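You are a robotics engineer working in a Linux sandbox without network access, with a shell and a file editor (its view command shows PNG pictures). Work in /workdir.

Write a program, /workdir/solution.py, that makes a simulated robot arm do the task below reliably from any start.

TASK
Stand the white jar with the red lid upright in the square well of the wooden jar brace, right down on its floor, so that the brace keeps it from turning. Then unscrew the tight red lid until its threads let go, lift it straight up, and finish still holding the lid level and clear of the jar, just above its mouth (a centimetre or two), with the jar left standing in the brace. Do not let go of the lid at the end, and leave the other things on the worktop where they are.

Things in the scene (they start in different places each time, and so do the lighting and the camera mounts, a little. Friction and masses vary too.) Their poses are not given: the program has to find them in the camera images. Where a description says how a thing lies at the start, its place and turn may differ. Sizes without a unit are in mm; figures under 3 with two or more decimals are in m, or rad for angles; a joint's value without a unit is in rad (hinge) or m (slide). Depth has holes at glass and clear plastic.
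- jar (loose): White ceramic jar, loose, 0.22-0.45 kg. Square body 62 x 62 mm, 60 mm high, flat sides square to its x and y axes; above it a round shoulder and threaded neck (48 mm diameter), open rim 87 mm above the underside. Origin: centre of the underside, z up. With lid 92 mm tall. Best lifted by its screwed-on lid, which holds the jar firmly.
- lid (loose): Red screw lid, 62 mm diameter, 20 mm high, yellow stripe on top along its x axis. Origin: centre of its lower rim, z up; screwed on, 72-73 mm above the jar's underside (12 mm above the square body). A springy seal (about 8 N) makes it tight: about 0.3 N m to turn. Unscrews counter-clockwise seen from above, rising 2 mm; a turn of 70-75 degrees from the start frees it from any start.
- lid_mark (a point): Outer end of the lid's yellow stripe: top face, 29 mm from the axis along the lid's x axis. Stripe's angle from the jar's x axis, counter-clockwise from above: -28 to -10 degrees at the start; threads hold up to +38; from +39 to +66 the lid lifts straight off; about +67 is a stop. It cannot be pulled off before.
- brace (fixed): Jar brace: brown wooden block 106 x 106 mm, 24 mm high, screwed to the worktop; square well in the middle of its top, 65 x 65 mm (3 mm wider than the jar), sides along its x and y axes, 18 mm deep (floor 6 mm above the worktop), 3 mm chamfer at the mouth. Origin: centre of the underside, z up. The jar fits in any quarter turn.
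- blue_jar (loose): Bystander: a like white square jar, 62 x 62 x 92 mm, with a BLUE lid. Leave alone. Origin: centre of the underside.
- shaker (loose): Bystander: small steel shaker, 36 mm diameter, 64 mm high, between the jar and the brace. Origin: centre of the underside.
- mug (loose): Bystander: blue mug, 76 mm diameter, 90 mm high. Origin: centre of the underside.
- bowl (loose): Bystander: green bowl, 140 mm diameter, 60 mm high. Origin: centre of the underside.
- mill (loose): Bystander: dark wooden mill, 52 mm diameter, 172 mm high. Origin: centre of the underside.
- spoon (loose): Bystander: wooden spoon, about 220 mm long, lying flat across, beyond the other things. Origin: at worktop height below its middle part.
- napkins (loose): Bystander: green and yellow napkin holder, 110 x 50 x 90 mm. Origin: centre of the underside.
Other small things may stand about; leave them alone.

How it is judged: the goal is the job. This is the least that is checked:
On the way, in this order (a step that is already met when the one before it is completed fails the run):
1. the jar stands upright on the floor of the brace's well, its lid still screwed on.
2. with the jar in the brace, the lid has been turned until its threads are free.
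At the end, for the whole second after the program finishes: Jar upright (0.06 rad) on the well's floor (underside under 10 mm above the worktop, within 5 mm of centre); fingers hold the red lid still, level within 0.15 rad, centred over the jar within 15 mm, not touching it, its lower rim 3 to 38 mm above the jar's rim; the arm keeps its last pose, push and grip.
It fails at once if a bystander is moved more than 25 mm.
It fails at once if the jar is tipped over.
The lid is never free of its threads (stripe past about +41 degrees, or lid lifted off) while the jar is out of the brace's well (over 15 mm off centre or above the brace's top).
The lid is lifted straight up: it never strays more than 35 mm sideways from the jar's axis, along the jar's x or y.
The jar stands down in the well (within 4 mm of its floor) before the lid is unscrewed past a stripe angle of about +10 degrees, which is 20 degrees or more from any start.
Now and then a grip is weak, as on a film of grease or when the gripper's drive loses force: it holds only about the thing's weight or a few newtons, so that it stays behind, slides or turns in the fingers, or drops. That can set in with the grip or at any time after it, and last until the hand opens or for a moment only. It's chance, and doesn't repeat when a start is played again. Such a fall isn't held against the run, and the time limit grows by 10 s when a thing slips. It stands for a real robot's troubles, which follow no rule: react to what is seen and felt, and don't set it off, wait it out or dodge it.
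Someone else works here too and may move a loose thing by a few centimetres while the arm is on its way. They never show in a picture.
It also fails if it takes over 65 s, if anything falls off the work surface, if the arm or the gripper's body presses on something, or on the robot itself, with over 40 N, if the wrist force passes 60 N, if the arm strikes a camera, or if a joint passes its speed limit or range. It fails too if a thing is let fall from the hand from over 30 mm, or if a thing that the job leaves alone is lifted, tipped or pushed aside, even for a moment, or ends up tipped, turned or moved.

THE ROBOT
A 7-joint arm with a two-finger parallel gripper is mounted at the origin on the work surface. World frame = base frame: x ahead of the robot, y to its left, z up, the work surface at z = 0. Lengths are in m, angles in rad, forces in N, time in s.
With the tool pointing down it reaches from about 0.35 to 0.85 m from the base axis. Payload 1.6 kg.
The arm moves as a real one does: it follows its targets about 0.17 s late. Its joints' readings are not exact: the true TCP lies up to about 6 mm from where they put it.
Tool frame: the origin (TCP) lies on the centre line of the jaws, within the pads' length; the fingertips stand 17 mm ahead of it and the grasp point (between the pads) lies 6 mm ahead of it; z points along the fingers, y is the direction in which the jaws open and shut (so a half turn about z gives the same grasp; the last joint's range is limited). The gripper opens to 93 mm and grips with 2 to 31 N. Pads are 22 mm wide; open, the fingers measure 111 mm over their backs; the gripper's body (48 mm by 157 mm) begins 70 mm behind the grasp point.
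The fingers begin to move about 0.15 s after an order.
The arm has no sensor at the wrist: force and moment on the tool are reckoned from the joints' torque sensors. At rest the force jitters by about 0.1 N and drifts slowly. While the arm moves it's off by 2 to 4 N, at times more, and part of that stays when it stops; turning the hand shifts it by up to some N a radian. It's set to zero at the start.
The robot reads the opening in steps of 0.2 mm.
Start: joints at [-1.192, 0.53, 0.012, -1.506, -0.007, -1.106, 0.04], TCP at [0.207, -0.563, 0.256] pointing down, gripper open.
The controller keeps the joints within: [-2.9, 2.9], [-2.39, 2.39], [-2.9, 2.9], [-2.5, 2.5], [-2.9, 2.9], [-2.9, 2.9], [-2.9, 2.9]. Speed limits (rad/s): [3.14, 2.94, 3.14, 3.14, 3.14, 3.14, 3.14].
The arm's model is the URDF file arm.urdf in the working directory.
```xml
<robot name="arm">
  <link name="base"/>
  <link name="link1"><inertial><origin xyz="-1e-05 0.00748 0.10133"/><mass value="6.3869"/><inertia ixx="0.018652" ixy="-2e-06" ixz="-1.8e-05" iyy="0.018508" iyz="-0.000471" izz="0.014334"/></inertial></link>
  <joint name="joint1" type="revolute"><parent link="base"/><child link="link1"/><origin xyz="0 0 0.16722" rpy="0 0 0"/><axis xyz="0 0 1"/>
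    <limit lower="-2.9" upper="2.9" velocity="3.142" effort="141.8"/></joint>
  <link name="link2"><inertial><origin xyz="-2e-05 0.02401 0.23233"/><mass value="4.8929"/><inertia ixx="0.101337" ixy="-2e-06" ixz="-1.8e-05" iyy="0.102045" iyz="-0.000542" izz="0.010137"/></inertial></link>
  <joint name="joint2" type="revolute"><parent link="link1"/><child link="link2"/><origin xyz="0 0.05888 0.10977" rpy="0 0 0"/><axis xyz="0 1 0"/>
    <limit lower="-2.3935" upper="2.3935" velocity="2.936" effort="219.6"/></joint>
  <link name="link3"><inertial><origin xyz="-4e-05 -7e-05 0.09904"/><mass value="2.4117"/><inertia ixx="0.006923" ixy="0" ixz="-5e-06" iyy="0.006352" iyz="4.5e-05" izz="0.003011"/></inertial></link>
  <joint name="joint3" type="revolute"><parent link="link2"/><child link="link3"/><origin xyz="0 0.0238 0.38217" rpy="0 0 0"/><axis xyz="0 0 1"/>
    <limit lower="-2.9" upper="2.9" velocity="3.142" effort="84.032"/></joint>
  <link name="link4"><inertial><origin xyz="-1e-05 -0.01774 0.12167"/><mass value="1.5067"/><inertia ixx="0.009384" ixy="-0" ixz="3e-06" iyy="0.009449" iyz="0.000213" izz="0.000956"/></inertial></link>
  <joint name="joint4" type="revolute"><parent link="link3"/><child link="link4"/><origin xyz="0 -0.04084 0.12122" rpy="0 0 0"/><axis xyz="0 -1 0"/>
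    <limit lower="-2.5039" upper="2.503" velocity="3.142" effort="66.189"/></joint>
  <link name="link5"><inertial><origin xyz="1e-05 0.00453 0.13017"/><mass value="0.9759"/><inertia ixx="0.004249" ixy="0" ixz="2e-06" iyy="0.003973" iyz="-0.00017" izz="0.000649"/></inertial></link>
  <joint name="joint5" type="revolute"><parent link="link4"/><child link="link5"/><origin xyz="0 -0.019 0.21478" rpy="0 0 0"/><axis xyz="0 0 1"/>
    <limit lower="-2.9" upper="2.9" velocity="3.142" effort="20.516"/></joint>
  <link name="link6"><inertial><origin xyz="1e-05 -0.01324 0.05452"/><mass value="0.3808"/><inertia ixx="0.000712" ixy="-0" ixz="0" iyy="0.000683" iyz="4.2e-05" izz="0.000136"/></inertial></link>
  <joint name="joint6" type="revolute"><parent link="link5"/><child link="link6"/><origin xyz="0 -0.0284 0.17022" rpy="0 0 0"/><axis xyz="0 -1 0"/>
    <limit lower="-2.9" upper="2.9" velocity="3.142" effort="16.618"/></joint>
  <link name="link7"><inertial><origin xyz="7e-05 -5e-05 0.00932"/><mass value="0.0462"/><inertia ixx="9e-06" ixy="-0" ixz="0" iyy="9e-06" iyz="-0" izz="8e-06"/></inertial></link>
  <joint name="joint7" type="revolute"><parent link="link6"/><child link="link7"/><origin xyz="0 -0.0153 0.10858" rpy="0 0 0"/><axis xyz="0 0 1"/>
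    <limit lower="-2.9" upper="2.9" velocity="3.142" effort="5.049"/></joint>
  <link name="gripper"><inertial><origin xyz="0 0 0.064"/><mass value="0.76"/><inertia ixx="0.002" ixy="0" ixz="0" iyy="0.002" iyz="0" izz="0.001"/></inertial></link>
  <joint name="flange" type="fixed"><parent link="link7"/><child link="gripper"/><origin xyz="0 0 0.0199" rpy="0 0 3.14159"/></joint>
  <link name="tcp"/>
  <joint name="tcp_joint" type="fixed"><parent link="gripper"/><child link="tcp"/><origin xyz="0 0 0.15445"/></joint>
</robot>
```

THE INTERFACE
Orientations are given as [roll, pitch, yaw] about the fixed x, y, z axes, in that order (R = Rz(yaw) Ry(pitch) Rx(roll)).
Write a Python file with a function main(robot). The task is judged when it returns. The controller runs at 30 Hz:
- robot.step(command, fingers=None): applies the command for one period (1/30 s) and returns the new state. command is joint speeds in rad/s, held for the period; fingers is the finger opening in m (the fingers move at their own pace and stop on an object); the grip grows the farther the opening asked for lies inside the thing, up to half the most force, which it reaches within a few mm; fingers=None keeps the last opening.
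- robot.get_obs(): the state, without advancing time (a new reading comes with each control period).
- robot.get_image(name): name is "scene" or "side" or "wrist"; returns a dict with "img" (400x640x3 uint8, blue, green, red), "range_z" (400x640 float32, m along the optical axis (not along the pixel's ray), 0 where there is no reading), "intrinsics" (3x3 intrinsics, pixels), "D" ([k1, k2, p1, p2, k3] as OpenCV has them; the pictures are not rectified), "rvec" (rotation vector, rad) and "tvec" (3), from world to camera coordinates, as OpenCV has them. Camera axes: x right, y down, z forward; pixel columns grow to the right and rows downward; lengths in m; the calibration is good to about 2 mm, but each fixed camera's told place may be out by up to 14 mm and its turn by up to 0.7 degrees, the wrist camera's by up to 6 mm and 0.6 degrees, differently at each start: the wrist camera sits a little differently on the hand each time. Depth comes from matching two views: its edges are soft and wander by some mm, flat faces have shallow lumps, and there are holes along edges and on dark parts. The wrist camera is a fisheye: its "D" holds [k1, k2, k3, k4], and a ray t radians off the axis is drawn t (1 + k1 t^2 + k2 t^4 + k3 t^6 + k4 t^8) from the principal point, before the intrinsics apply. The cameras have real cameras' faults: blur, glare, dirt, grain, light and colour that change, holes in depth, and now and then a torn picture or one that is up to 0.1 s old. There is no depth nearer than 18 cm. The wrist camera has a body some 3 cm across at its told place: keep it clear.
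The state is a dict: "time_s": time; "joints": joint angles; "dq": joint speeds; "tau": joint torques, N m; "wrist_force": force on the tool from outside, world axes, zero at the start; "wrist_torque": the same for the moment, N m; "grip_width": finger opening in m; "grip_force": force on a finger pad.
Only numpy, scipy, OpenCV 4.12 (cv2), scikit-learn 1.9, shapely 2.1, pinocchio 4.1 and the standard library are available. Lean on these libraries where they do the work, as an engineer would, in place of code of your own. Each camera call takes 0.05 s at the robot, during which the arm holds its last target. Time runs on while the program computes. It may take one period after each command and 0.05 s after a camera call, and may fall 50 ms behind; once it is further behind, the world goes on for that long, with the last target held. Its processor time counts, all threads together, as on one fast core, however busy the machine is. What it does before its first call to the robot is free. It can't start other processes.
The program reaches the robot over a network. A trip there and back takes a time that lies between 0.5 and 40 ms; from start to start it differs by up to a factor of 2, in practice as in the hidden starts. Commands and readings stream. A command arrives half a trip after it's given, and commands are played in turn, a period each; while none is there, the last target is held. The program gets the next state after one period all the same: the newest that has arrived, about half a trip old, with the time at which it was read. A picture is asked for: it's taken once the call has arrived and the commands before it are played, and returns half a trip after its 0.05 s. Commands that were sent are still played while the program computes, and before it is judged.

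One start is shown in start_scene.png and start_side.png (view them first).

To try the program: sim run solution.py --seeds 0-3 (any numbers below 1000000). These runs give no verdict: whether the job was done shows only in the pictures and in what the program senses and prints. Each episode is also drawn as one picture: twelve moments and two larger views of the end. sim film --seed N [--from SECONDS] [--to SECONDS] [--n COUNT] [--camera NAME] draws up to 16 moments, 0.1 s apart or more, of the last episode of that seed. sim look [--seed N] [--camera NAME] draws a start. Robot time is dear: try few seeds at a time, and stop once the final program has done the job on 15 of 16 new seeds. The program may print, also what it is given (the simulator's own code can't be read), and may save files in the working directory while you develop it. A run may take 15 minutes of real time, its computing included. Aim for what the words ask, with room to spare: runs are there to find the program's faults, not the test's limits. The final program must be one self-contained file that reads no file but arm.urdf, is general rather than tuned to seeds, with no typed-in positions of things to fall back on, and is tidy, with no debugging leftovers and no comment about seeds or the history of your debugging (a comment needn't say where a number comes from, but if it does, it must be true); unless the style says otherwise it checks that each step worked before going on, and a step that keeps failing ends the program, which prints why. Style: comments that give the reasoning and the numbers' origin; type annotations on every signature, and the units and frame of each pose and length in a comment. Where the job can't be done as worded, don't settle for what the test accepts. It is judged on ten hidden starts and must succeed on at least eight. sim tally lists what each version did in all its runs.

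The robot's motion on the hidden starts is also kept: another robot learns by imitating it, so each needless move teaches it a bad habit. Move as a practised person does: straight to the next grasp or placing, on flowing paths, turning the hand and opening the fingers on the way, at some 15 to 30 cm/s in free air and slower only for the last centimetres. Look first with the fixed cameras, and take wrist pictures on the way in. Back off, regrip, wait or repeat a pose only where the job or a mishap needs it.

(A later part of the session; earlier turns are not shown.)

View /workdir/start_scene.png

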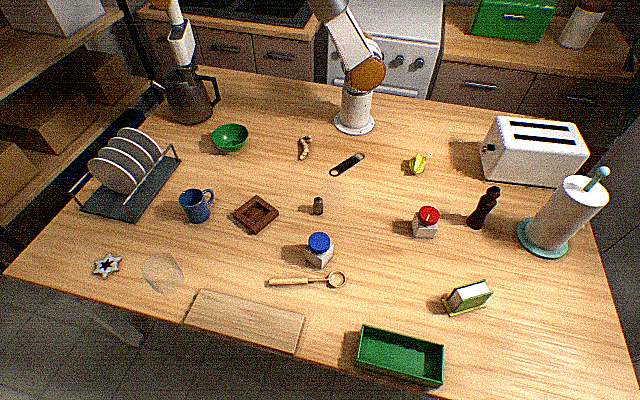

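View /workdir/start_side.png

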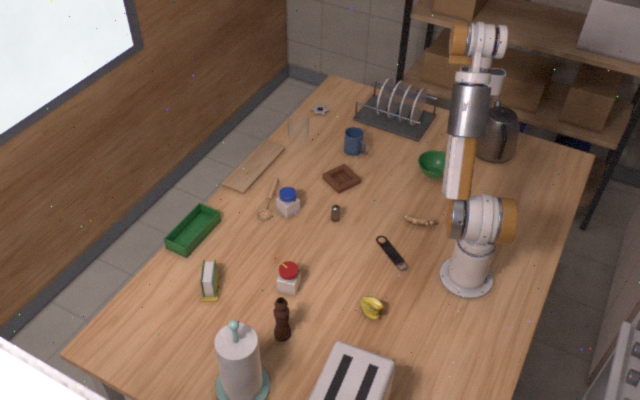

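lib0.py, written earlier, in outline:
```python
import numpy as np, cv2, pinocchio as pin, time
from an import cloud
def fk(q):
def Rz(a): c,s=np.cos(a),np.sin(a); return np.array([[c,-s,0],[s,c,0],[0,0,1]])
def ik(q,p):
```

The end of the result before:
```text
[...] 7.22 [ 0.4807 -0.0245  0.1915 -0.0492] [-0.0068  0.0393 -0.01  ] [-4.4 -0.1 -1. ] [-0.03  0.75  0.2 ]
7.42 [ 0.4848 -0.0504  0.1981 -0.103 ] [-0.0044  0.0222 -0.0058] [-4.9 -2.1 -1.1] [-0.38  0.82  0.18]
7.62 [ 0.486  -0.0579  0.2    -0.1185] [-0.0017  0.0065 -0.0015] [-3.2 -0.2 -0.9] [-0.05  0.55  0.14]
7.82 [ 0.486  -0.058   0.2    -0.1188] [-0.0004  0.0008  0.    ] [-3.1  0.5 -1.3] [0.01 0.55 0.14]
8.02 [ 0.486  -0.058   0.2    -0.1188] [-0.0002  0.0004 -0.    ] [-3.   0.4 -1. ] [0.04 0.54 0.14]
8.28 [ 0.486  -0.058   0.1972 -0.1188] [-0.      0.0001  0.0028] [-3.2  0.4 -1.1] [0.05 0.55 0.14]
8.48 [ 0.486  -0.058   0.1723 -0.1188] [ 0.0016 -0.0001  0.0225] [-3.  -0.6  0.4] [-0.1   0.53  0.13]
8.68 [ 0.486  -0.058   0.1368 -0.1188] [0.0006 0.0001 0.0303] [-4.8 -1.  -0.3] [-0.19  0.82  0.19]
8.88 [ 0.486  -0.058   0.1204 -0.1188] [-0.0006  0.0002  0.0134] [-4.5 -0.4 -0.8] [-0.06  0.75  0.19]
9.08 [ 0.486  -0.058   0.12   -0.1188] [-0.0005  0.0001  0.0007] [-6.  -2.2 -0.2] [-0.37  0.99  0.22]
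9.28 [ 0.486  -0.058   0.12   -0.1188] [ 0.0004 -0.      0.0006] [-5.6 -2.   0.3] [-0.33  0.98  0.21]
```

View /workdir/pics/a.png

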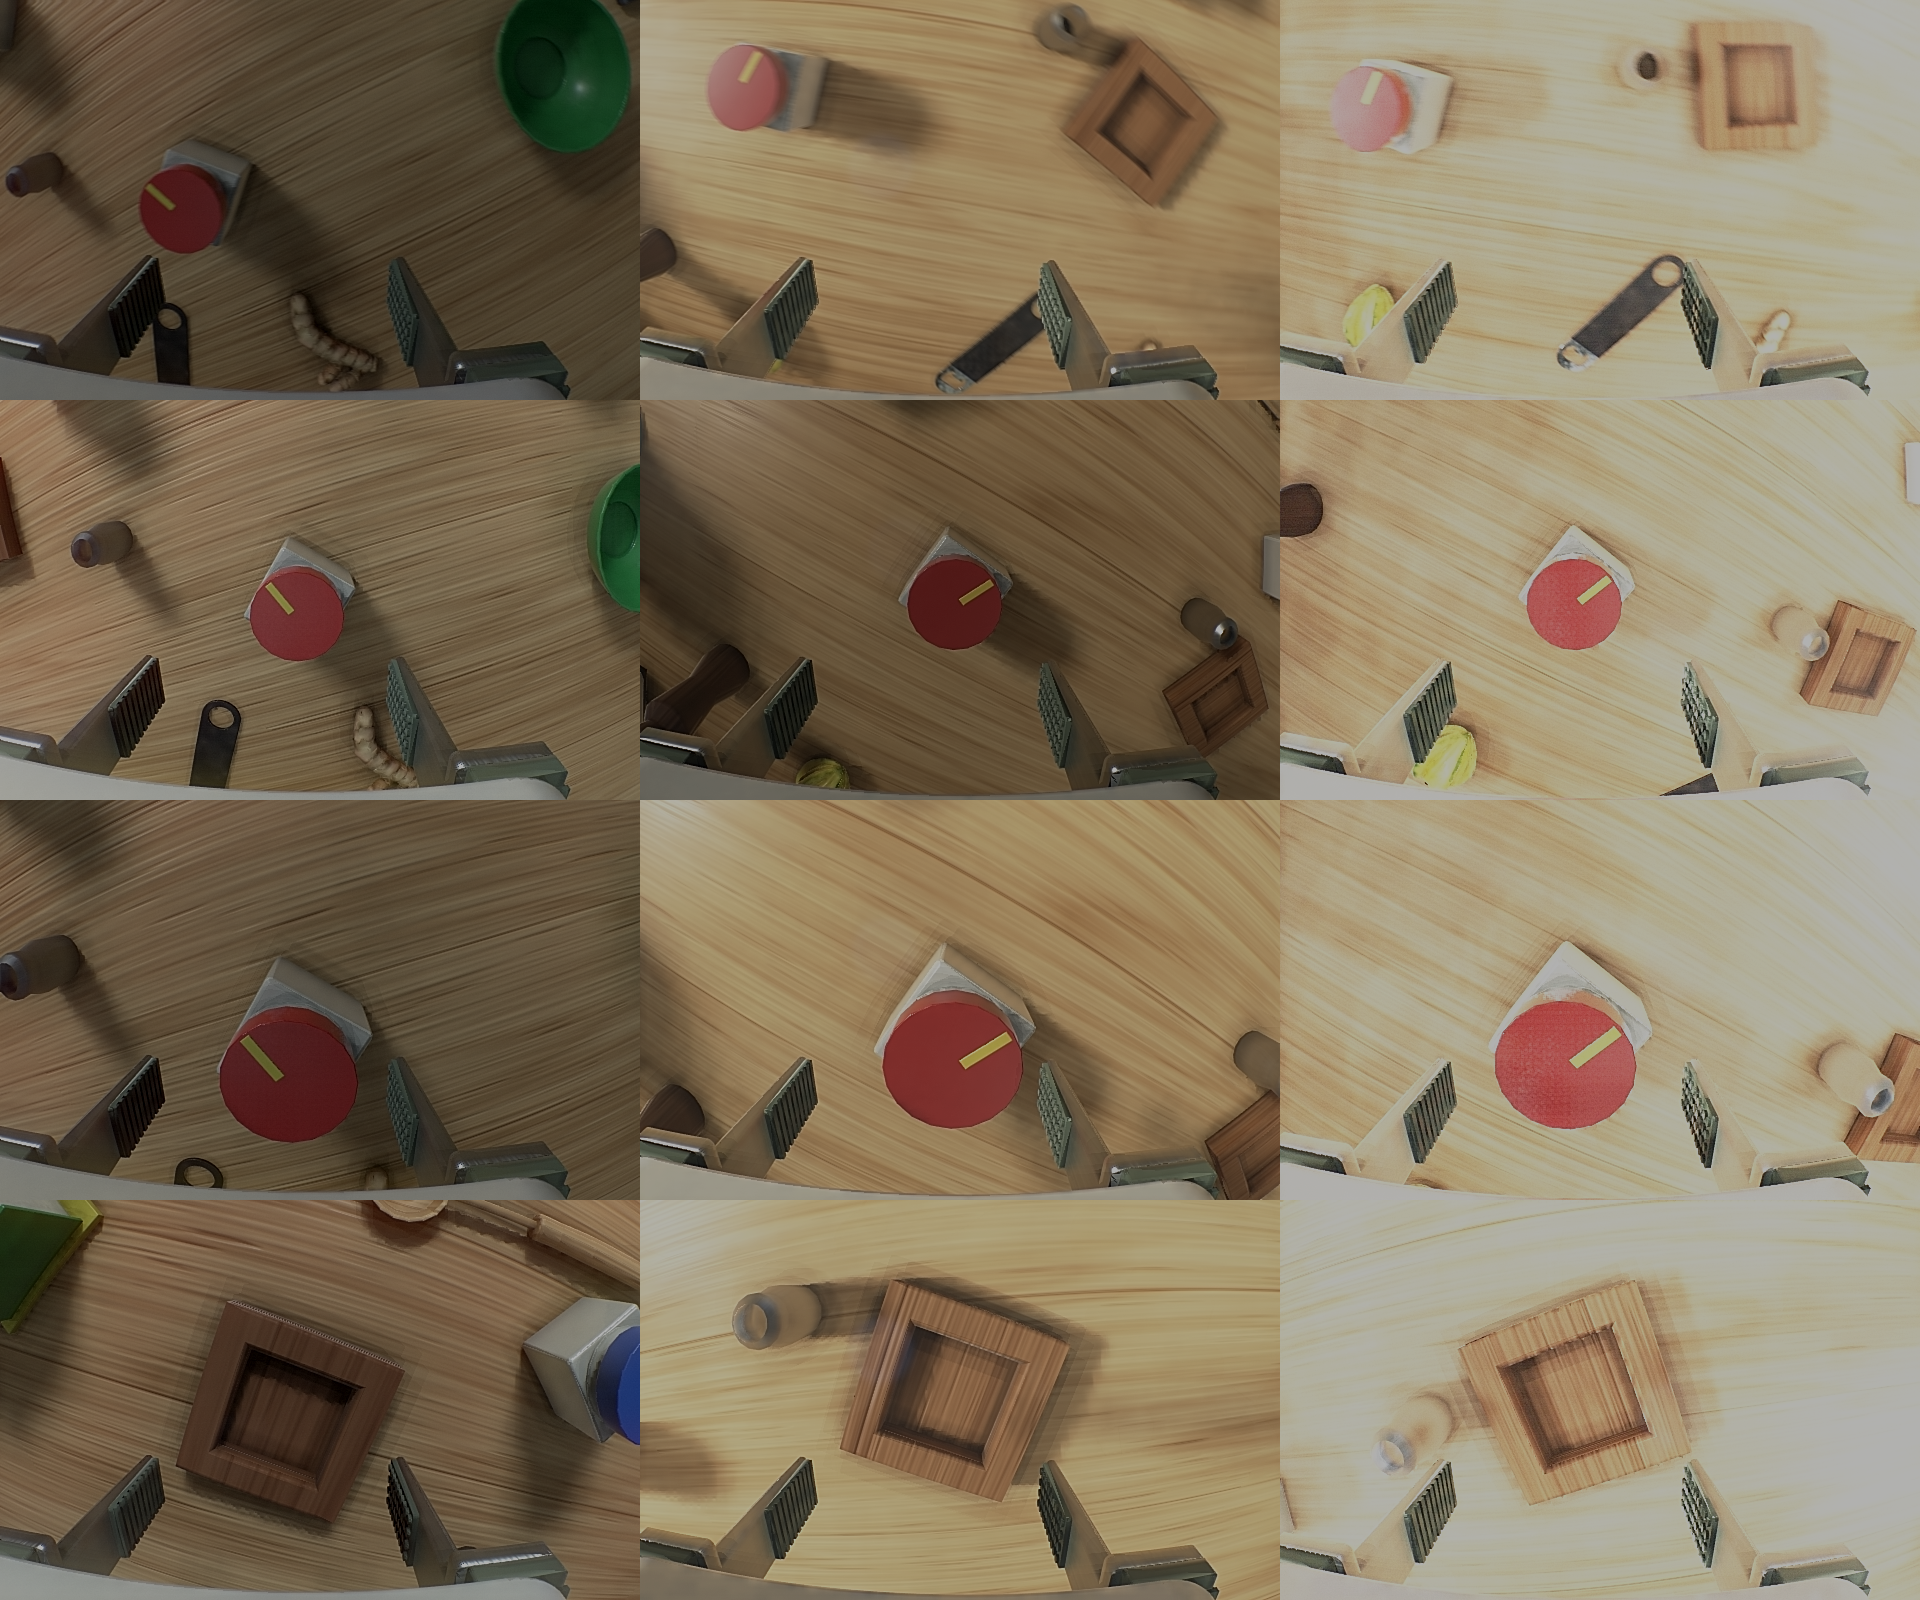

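```bash
cd /workdir; cat > an3.py <<'E'
from lib0 import *
import pickle
rows=[]
for k in (0,1,2,3):
    d=pickle.load(open(f'data/cap{k}.pkl','rb'));im=d['wrist'][0]['img']
    im=np.clip(im*(130/im.mean()),0,255).astype(np.uint8)
    rows.append(cv2.resize(im[240:400,0:640],None,fx=3,fy=3,interpolation=cv2.INTER_CUBIC))
cv2.imwrite('pics/a.png',np.vstack(rows))
d=pickle.load(open(f'data/w1.pkl','rb'));im=d['pics'][7]['img']
a=cv2.resize(im[245:385,70:190],None,fx=8,fy=8,interpolation=cv2.INTER_CUBIC);b=cv2.resize(im[245:385,370:490],None,fx=8,fy=8,interpolation=cv2.INTER_CUBIC)
cv2.imwrite('pics/b.png',np.hstack([a,b]))
E
python3 an3.py
```

View /workdir/pics/a.png

View /workdir/pics/b.png

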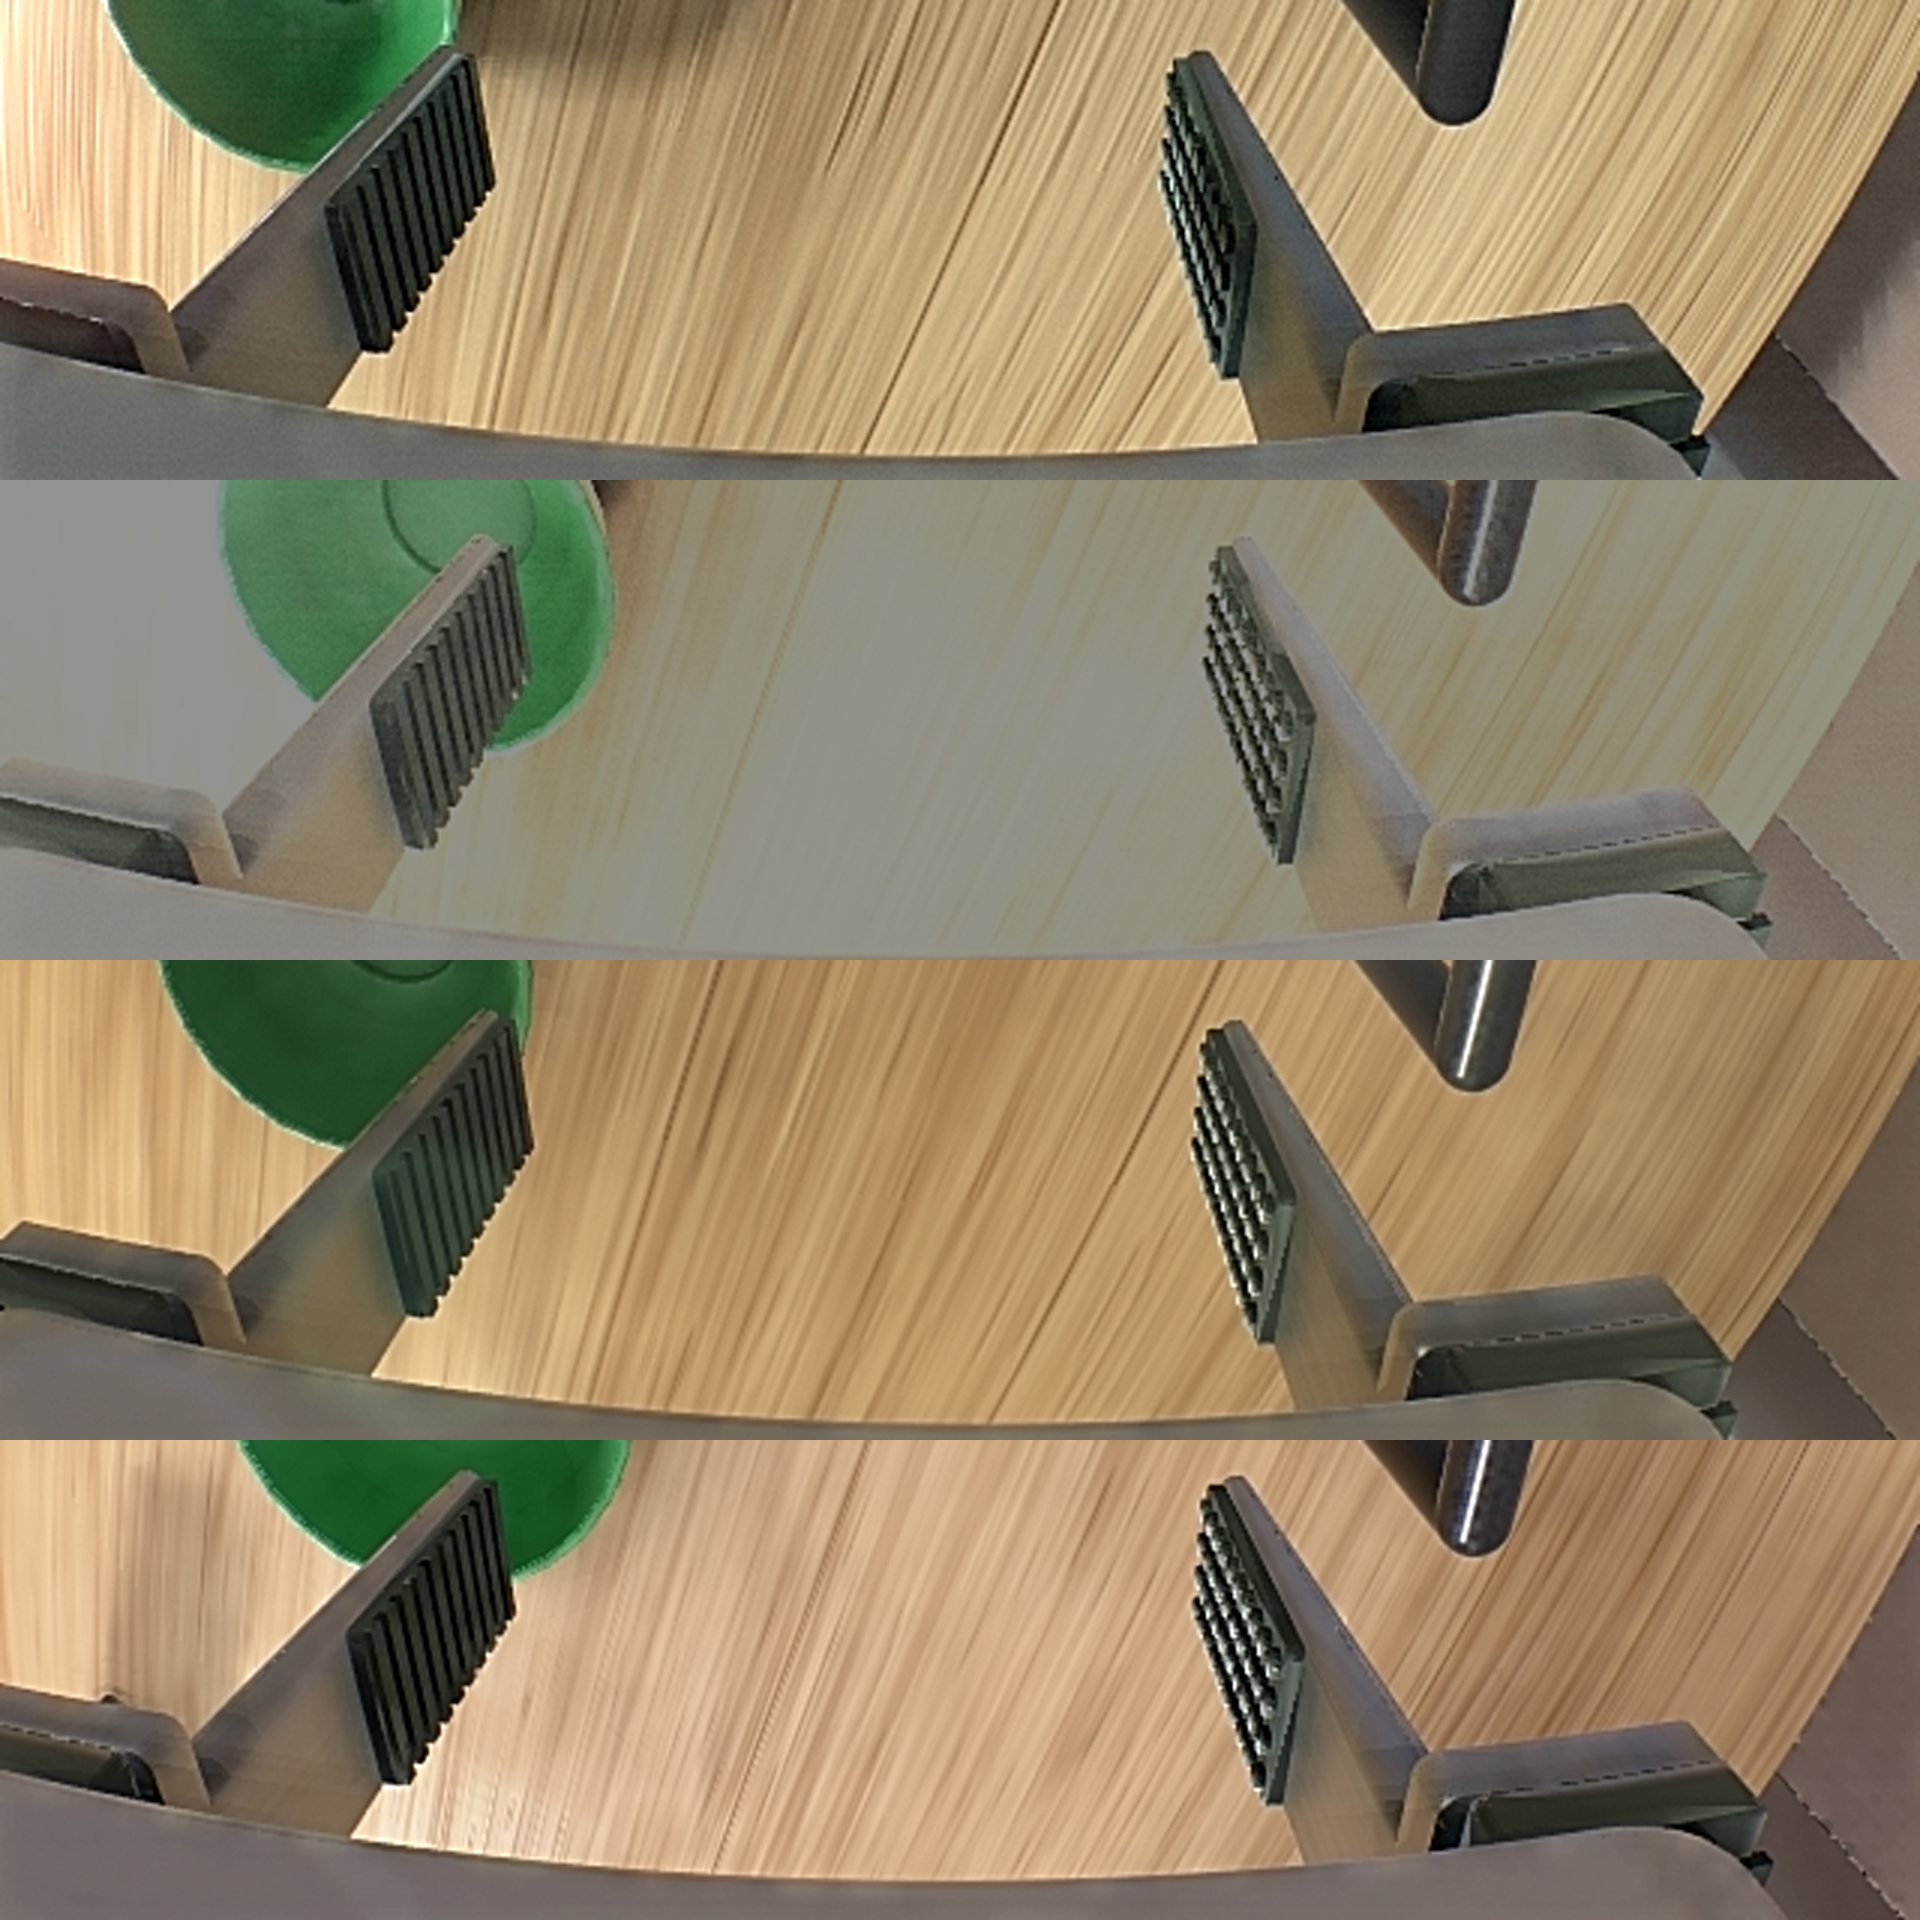

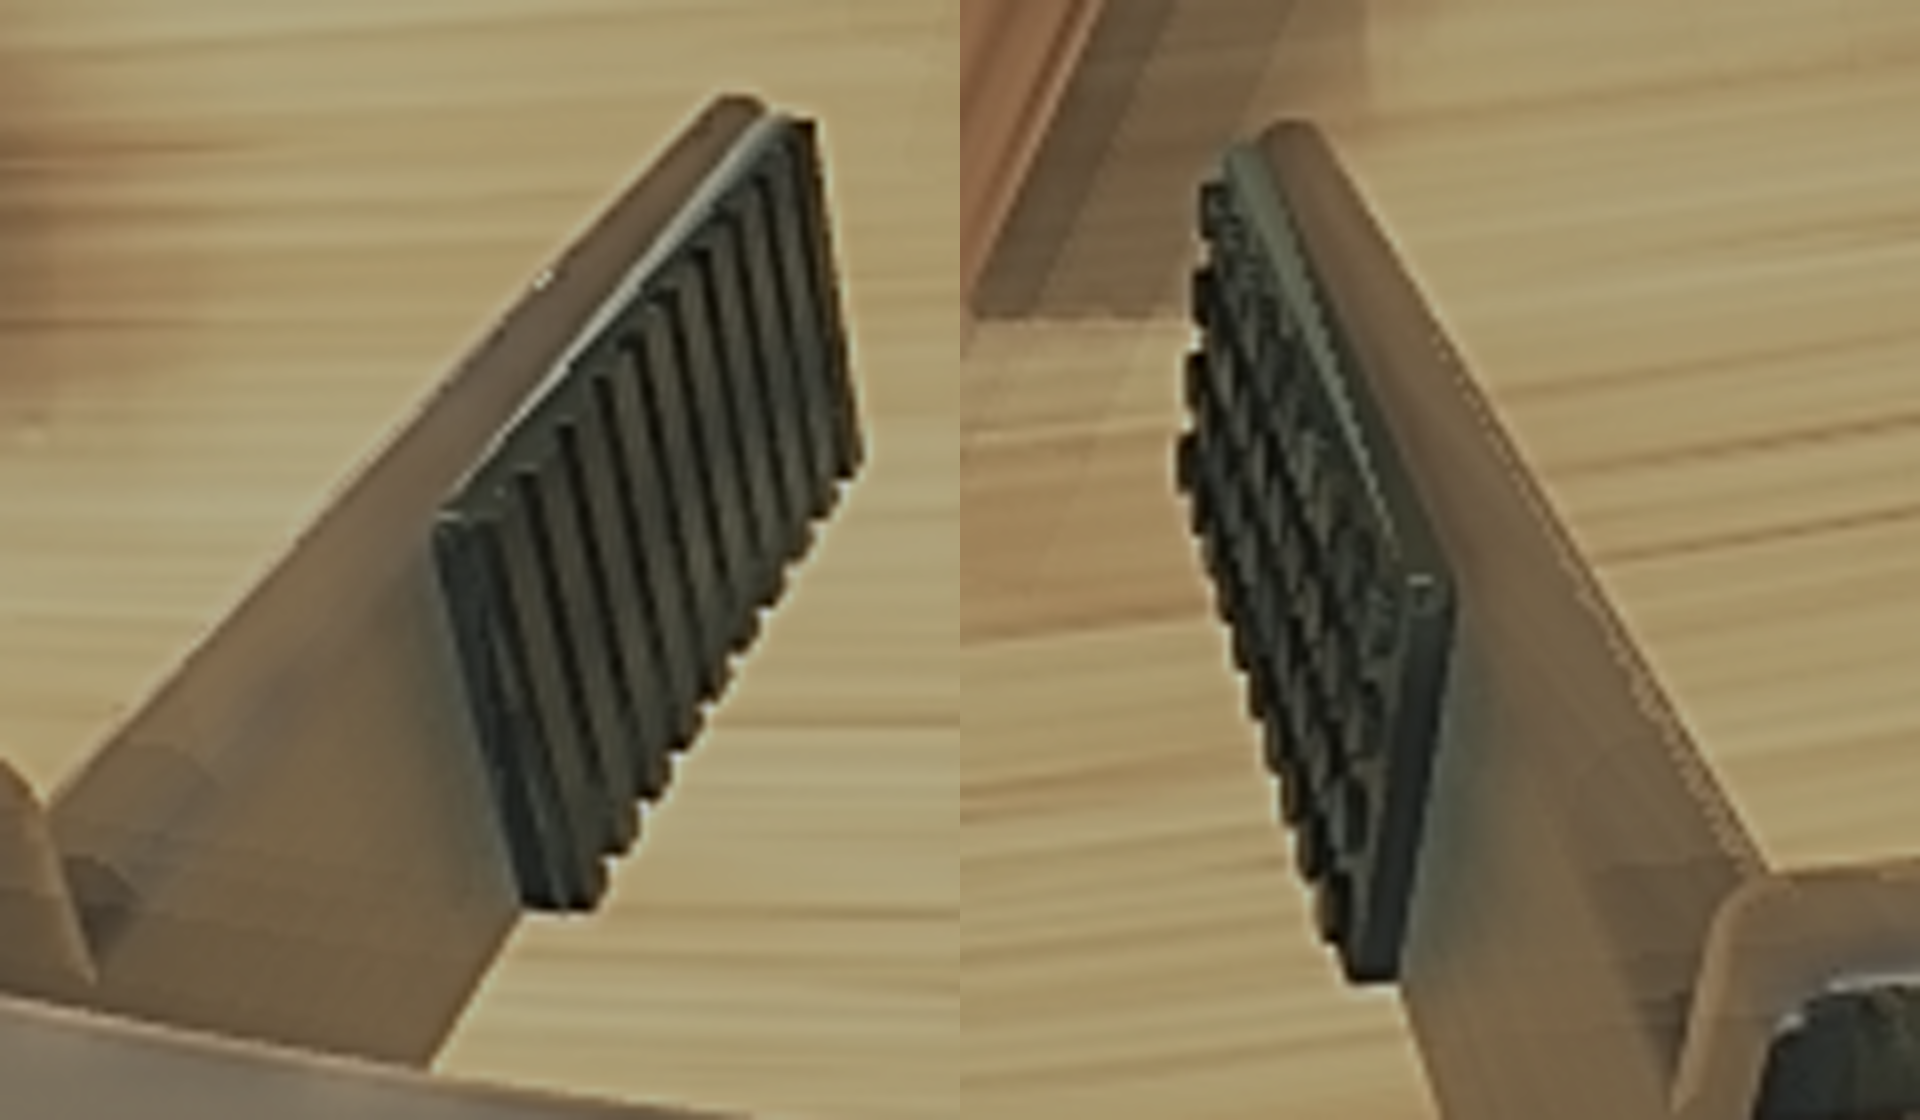

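```bash
cd /workdir; cat > an4.py <<'E'
from lib0 import *
import pickle
d=pickle.load(open(f'data/w1.pkl','rb'));im=d['pics'][7]
R=cv2.Rodrigues(im['rvec'])[0]; C=np.eye(4); C[:3,:3]=R.T; C[:3,3]=-R.T@im['tvec']
X=np.linalg.inv(fk(im['obs']['joints']))@C; print(X)
def bp(u,v,y):
    n=cv2.fisheye.undistortPoints(np.array([[[u,v]]],float),im['intrinsics'],im['D'])[0,0];r=X[:3,:3]@np.r_[n,1]
    return 1000*(X[:3,3]+r*(y-X[1,3])/r[1])
for u,v,y in [(815,120,-46.6),(865,465,-46.6),(600,905,-46.6),(490,530,-46.6),(525,905,-49),(435,525,-49),(770,112,-49)]:
    print(bp(70+(u+.5)/8-.5,245+(v+.5)/8-.5,y/1000+.001))
for u,v,y in [(1205,185,46.6),(1178,470,46.6),(1325,940,46.6),(1398,982,49),(1455,590,49),(1255,140,49)]:
    print(bp(370+(u-960+.5)/8-.5,245+(v+.5)/8-.5,y/1000+.001))
t=[]
for k in range(3):
    p=pickle.load(open(f'data/w{k}.pkl','rb'))['pics']
    t.append(np.vstack([cv2.resize(p[4]['img'][130:350,200:410],None,fx=3,fy=3,interpolation=cv2.INTER_CUBIC),cv2.resize(p[7]['img'][60:340,170:450],(630,630),interpolation=cv2.INTER_CUBIC)]))
cv2.imwrite('pics/a.png',np.hstack(t))
E
python3 an4.py
```

View /workdir/pics/a.png

```text
[[ 0.     -0.9613 -0.2756  0.0738]
 [ 1.     -0.      0.0002  0.0162]
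 [-0.0002 -0.2756  0.9613 -0.134 ]
 [ 0.      0.      0.      1.    ]]
[  3.8999 -45.6     18.8822]
[-16.7366 -45.6     18.5806]
[-16.1985 -45.6    -22.9165]
[  4.5398 -45.6    -24.6954]
[-14.6556 -48.     -25.4515]
[  4.7724 -48.     -25.0666]
[  4.3992 -48.      18.5855]
[ 4.3753 47.6    11.9973]
[-12.0412  47.6     12.556 ]
[-12.6651  47.6    -25.8817]
[-12.5327  50.     -29.1523]
[  6.3068  50.     -28.663 ]
[ 6.5681 50.     12.3713]
```

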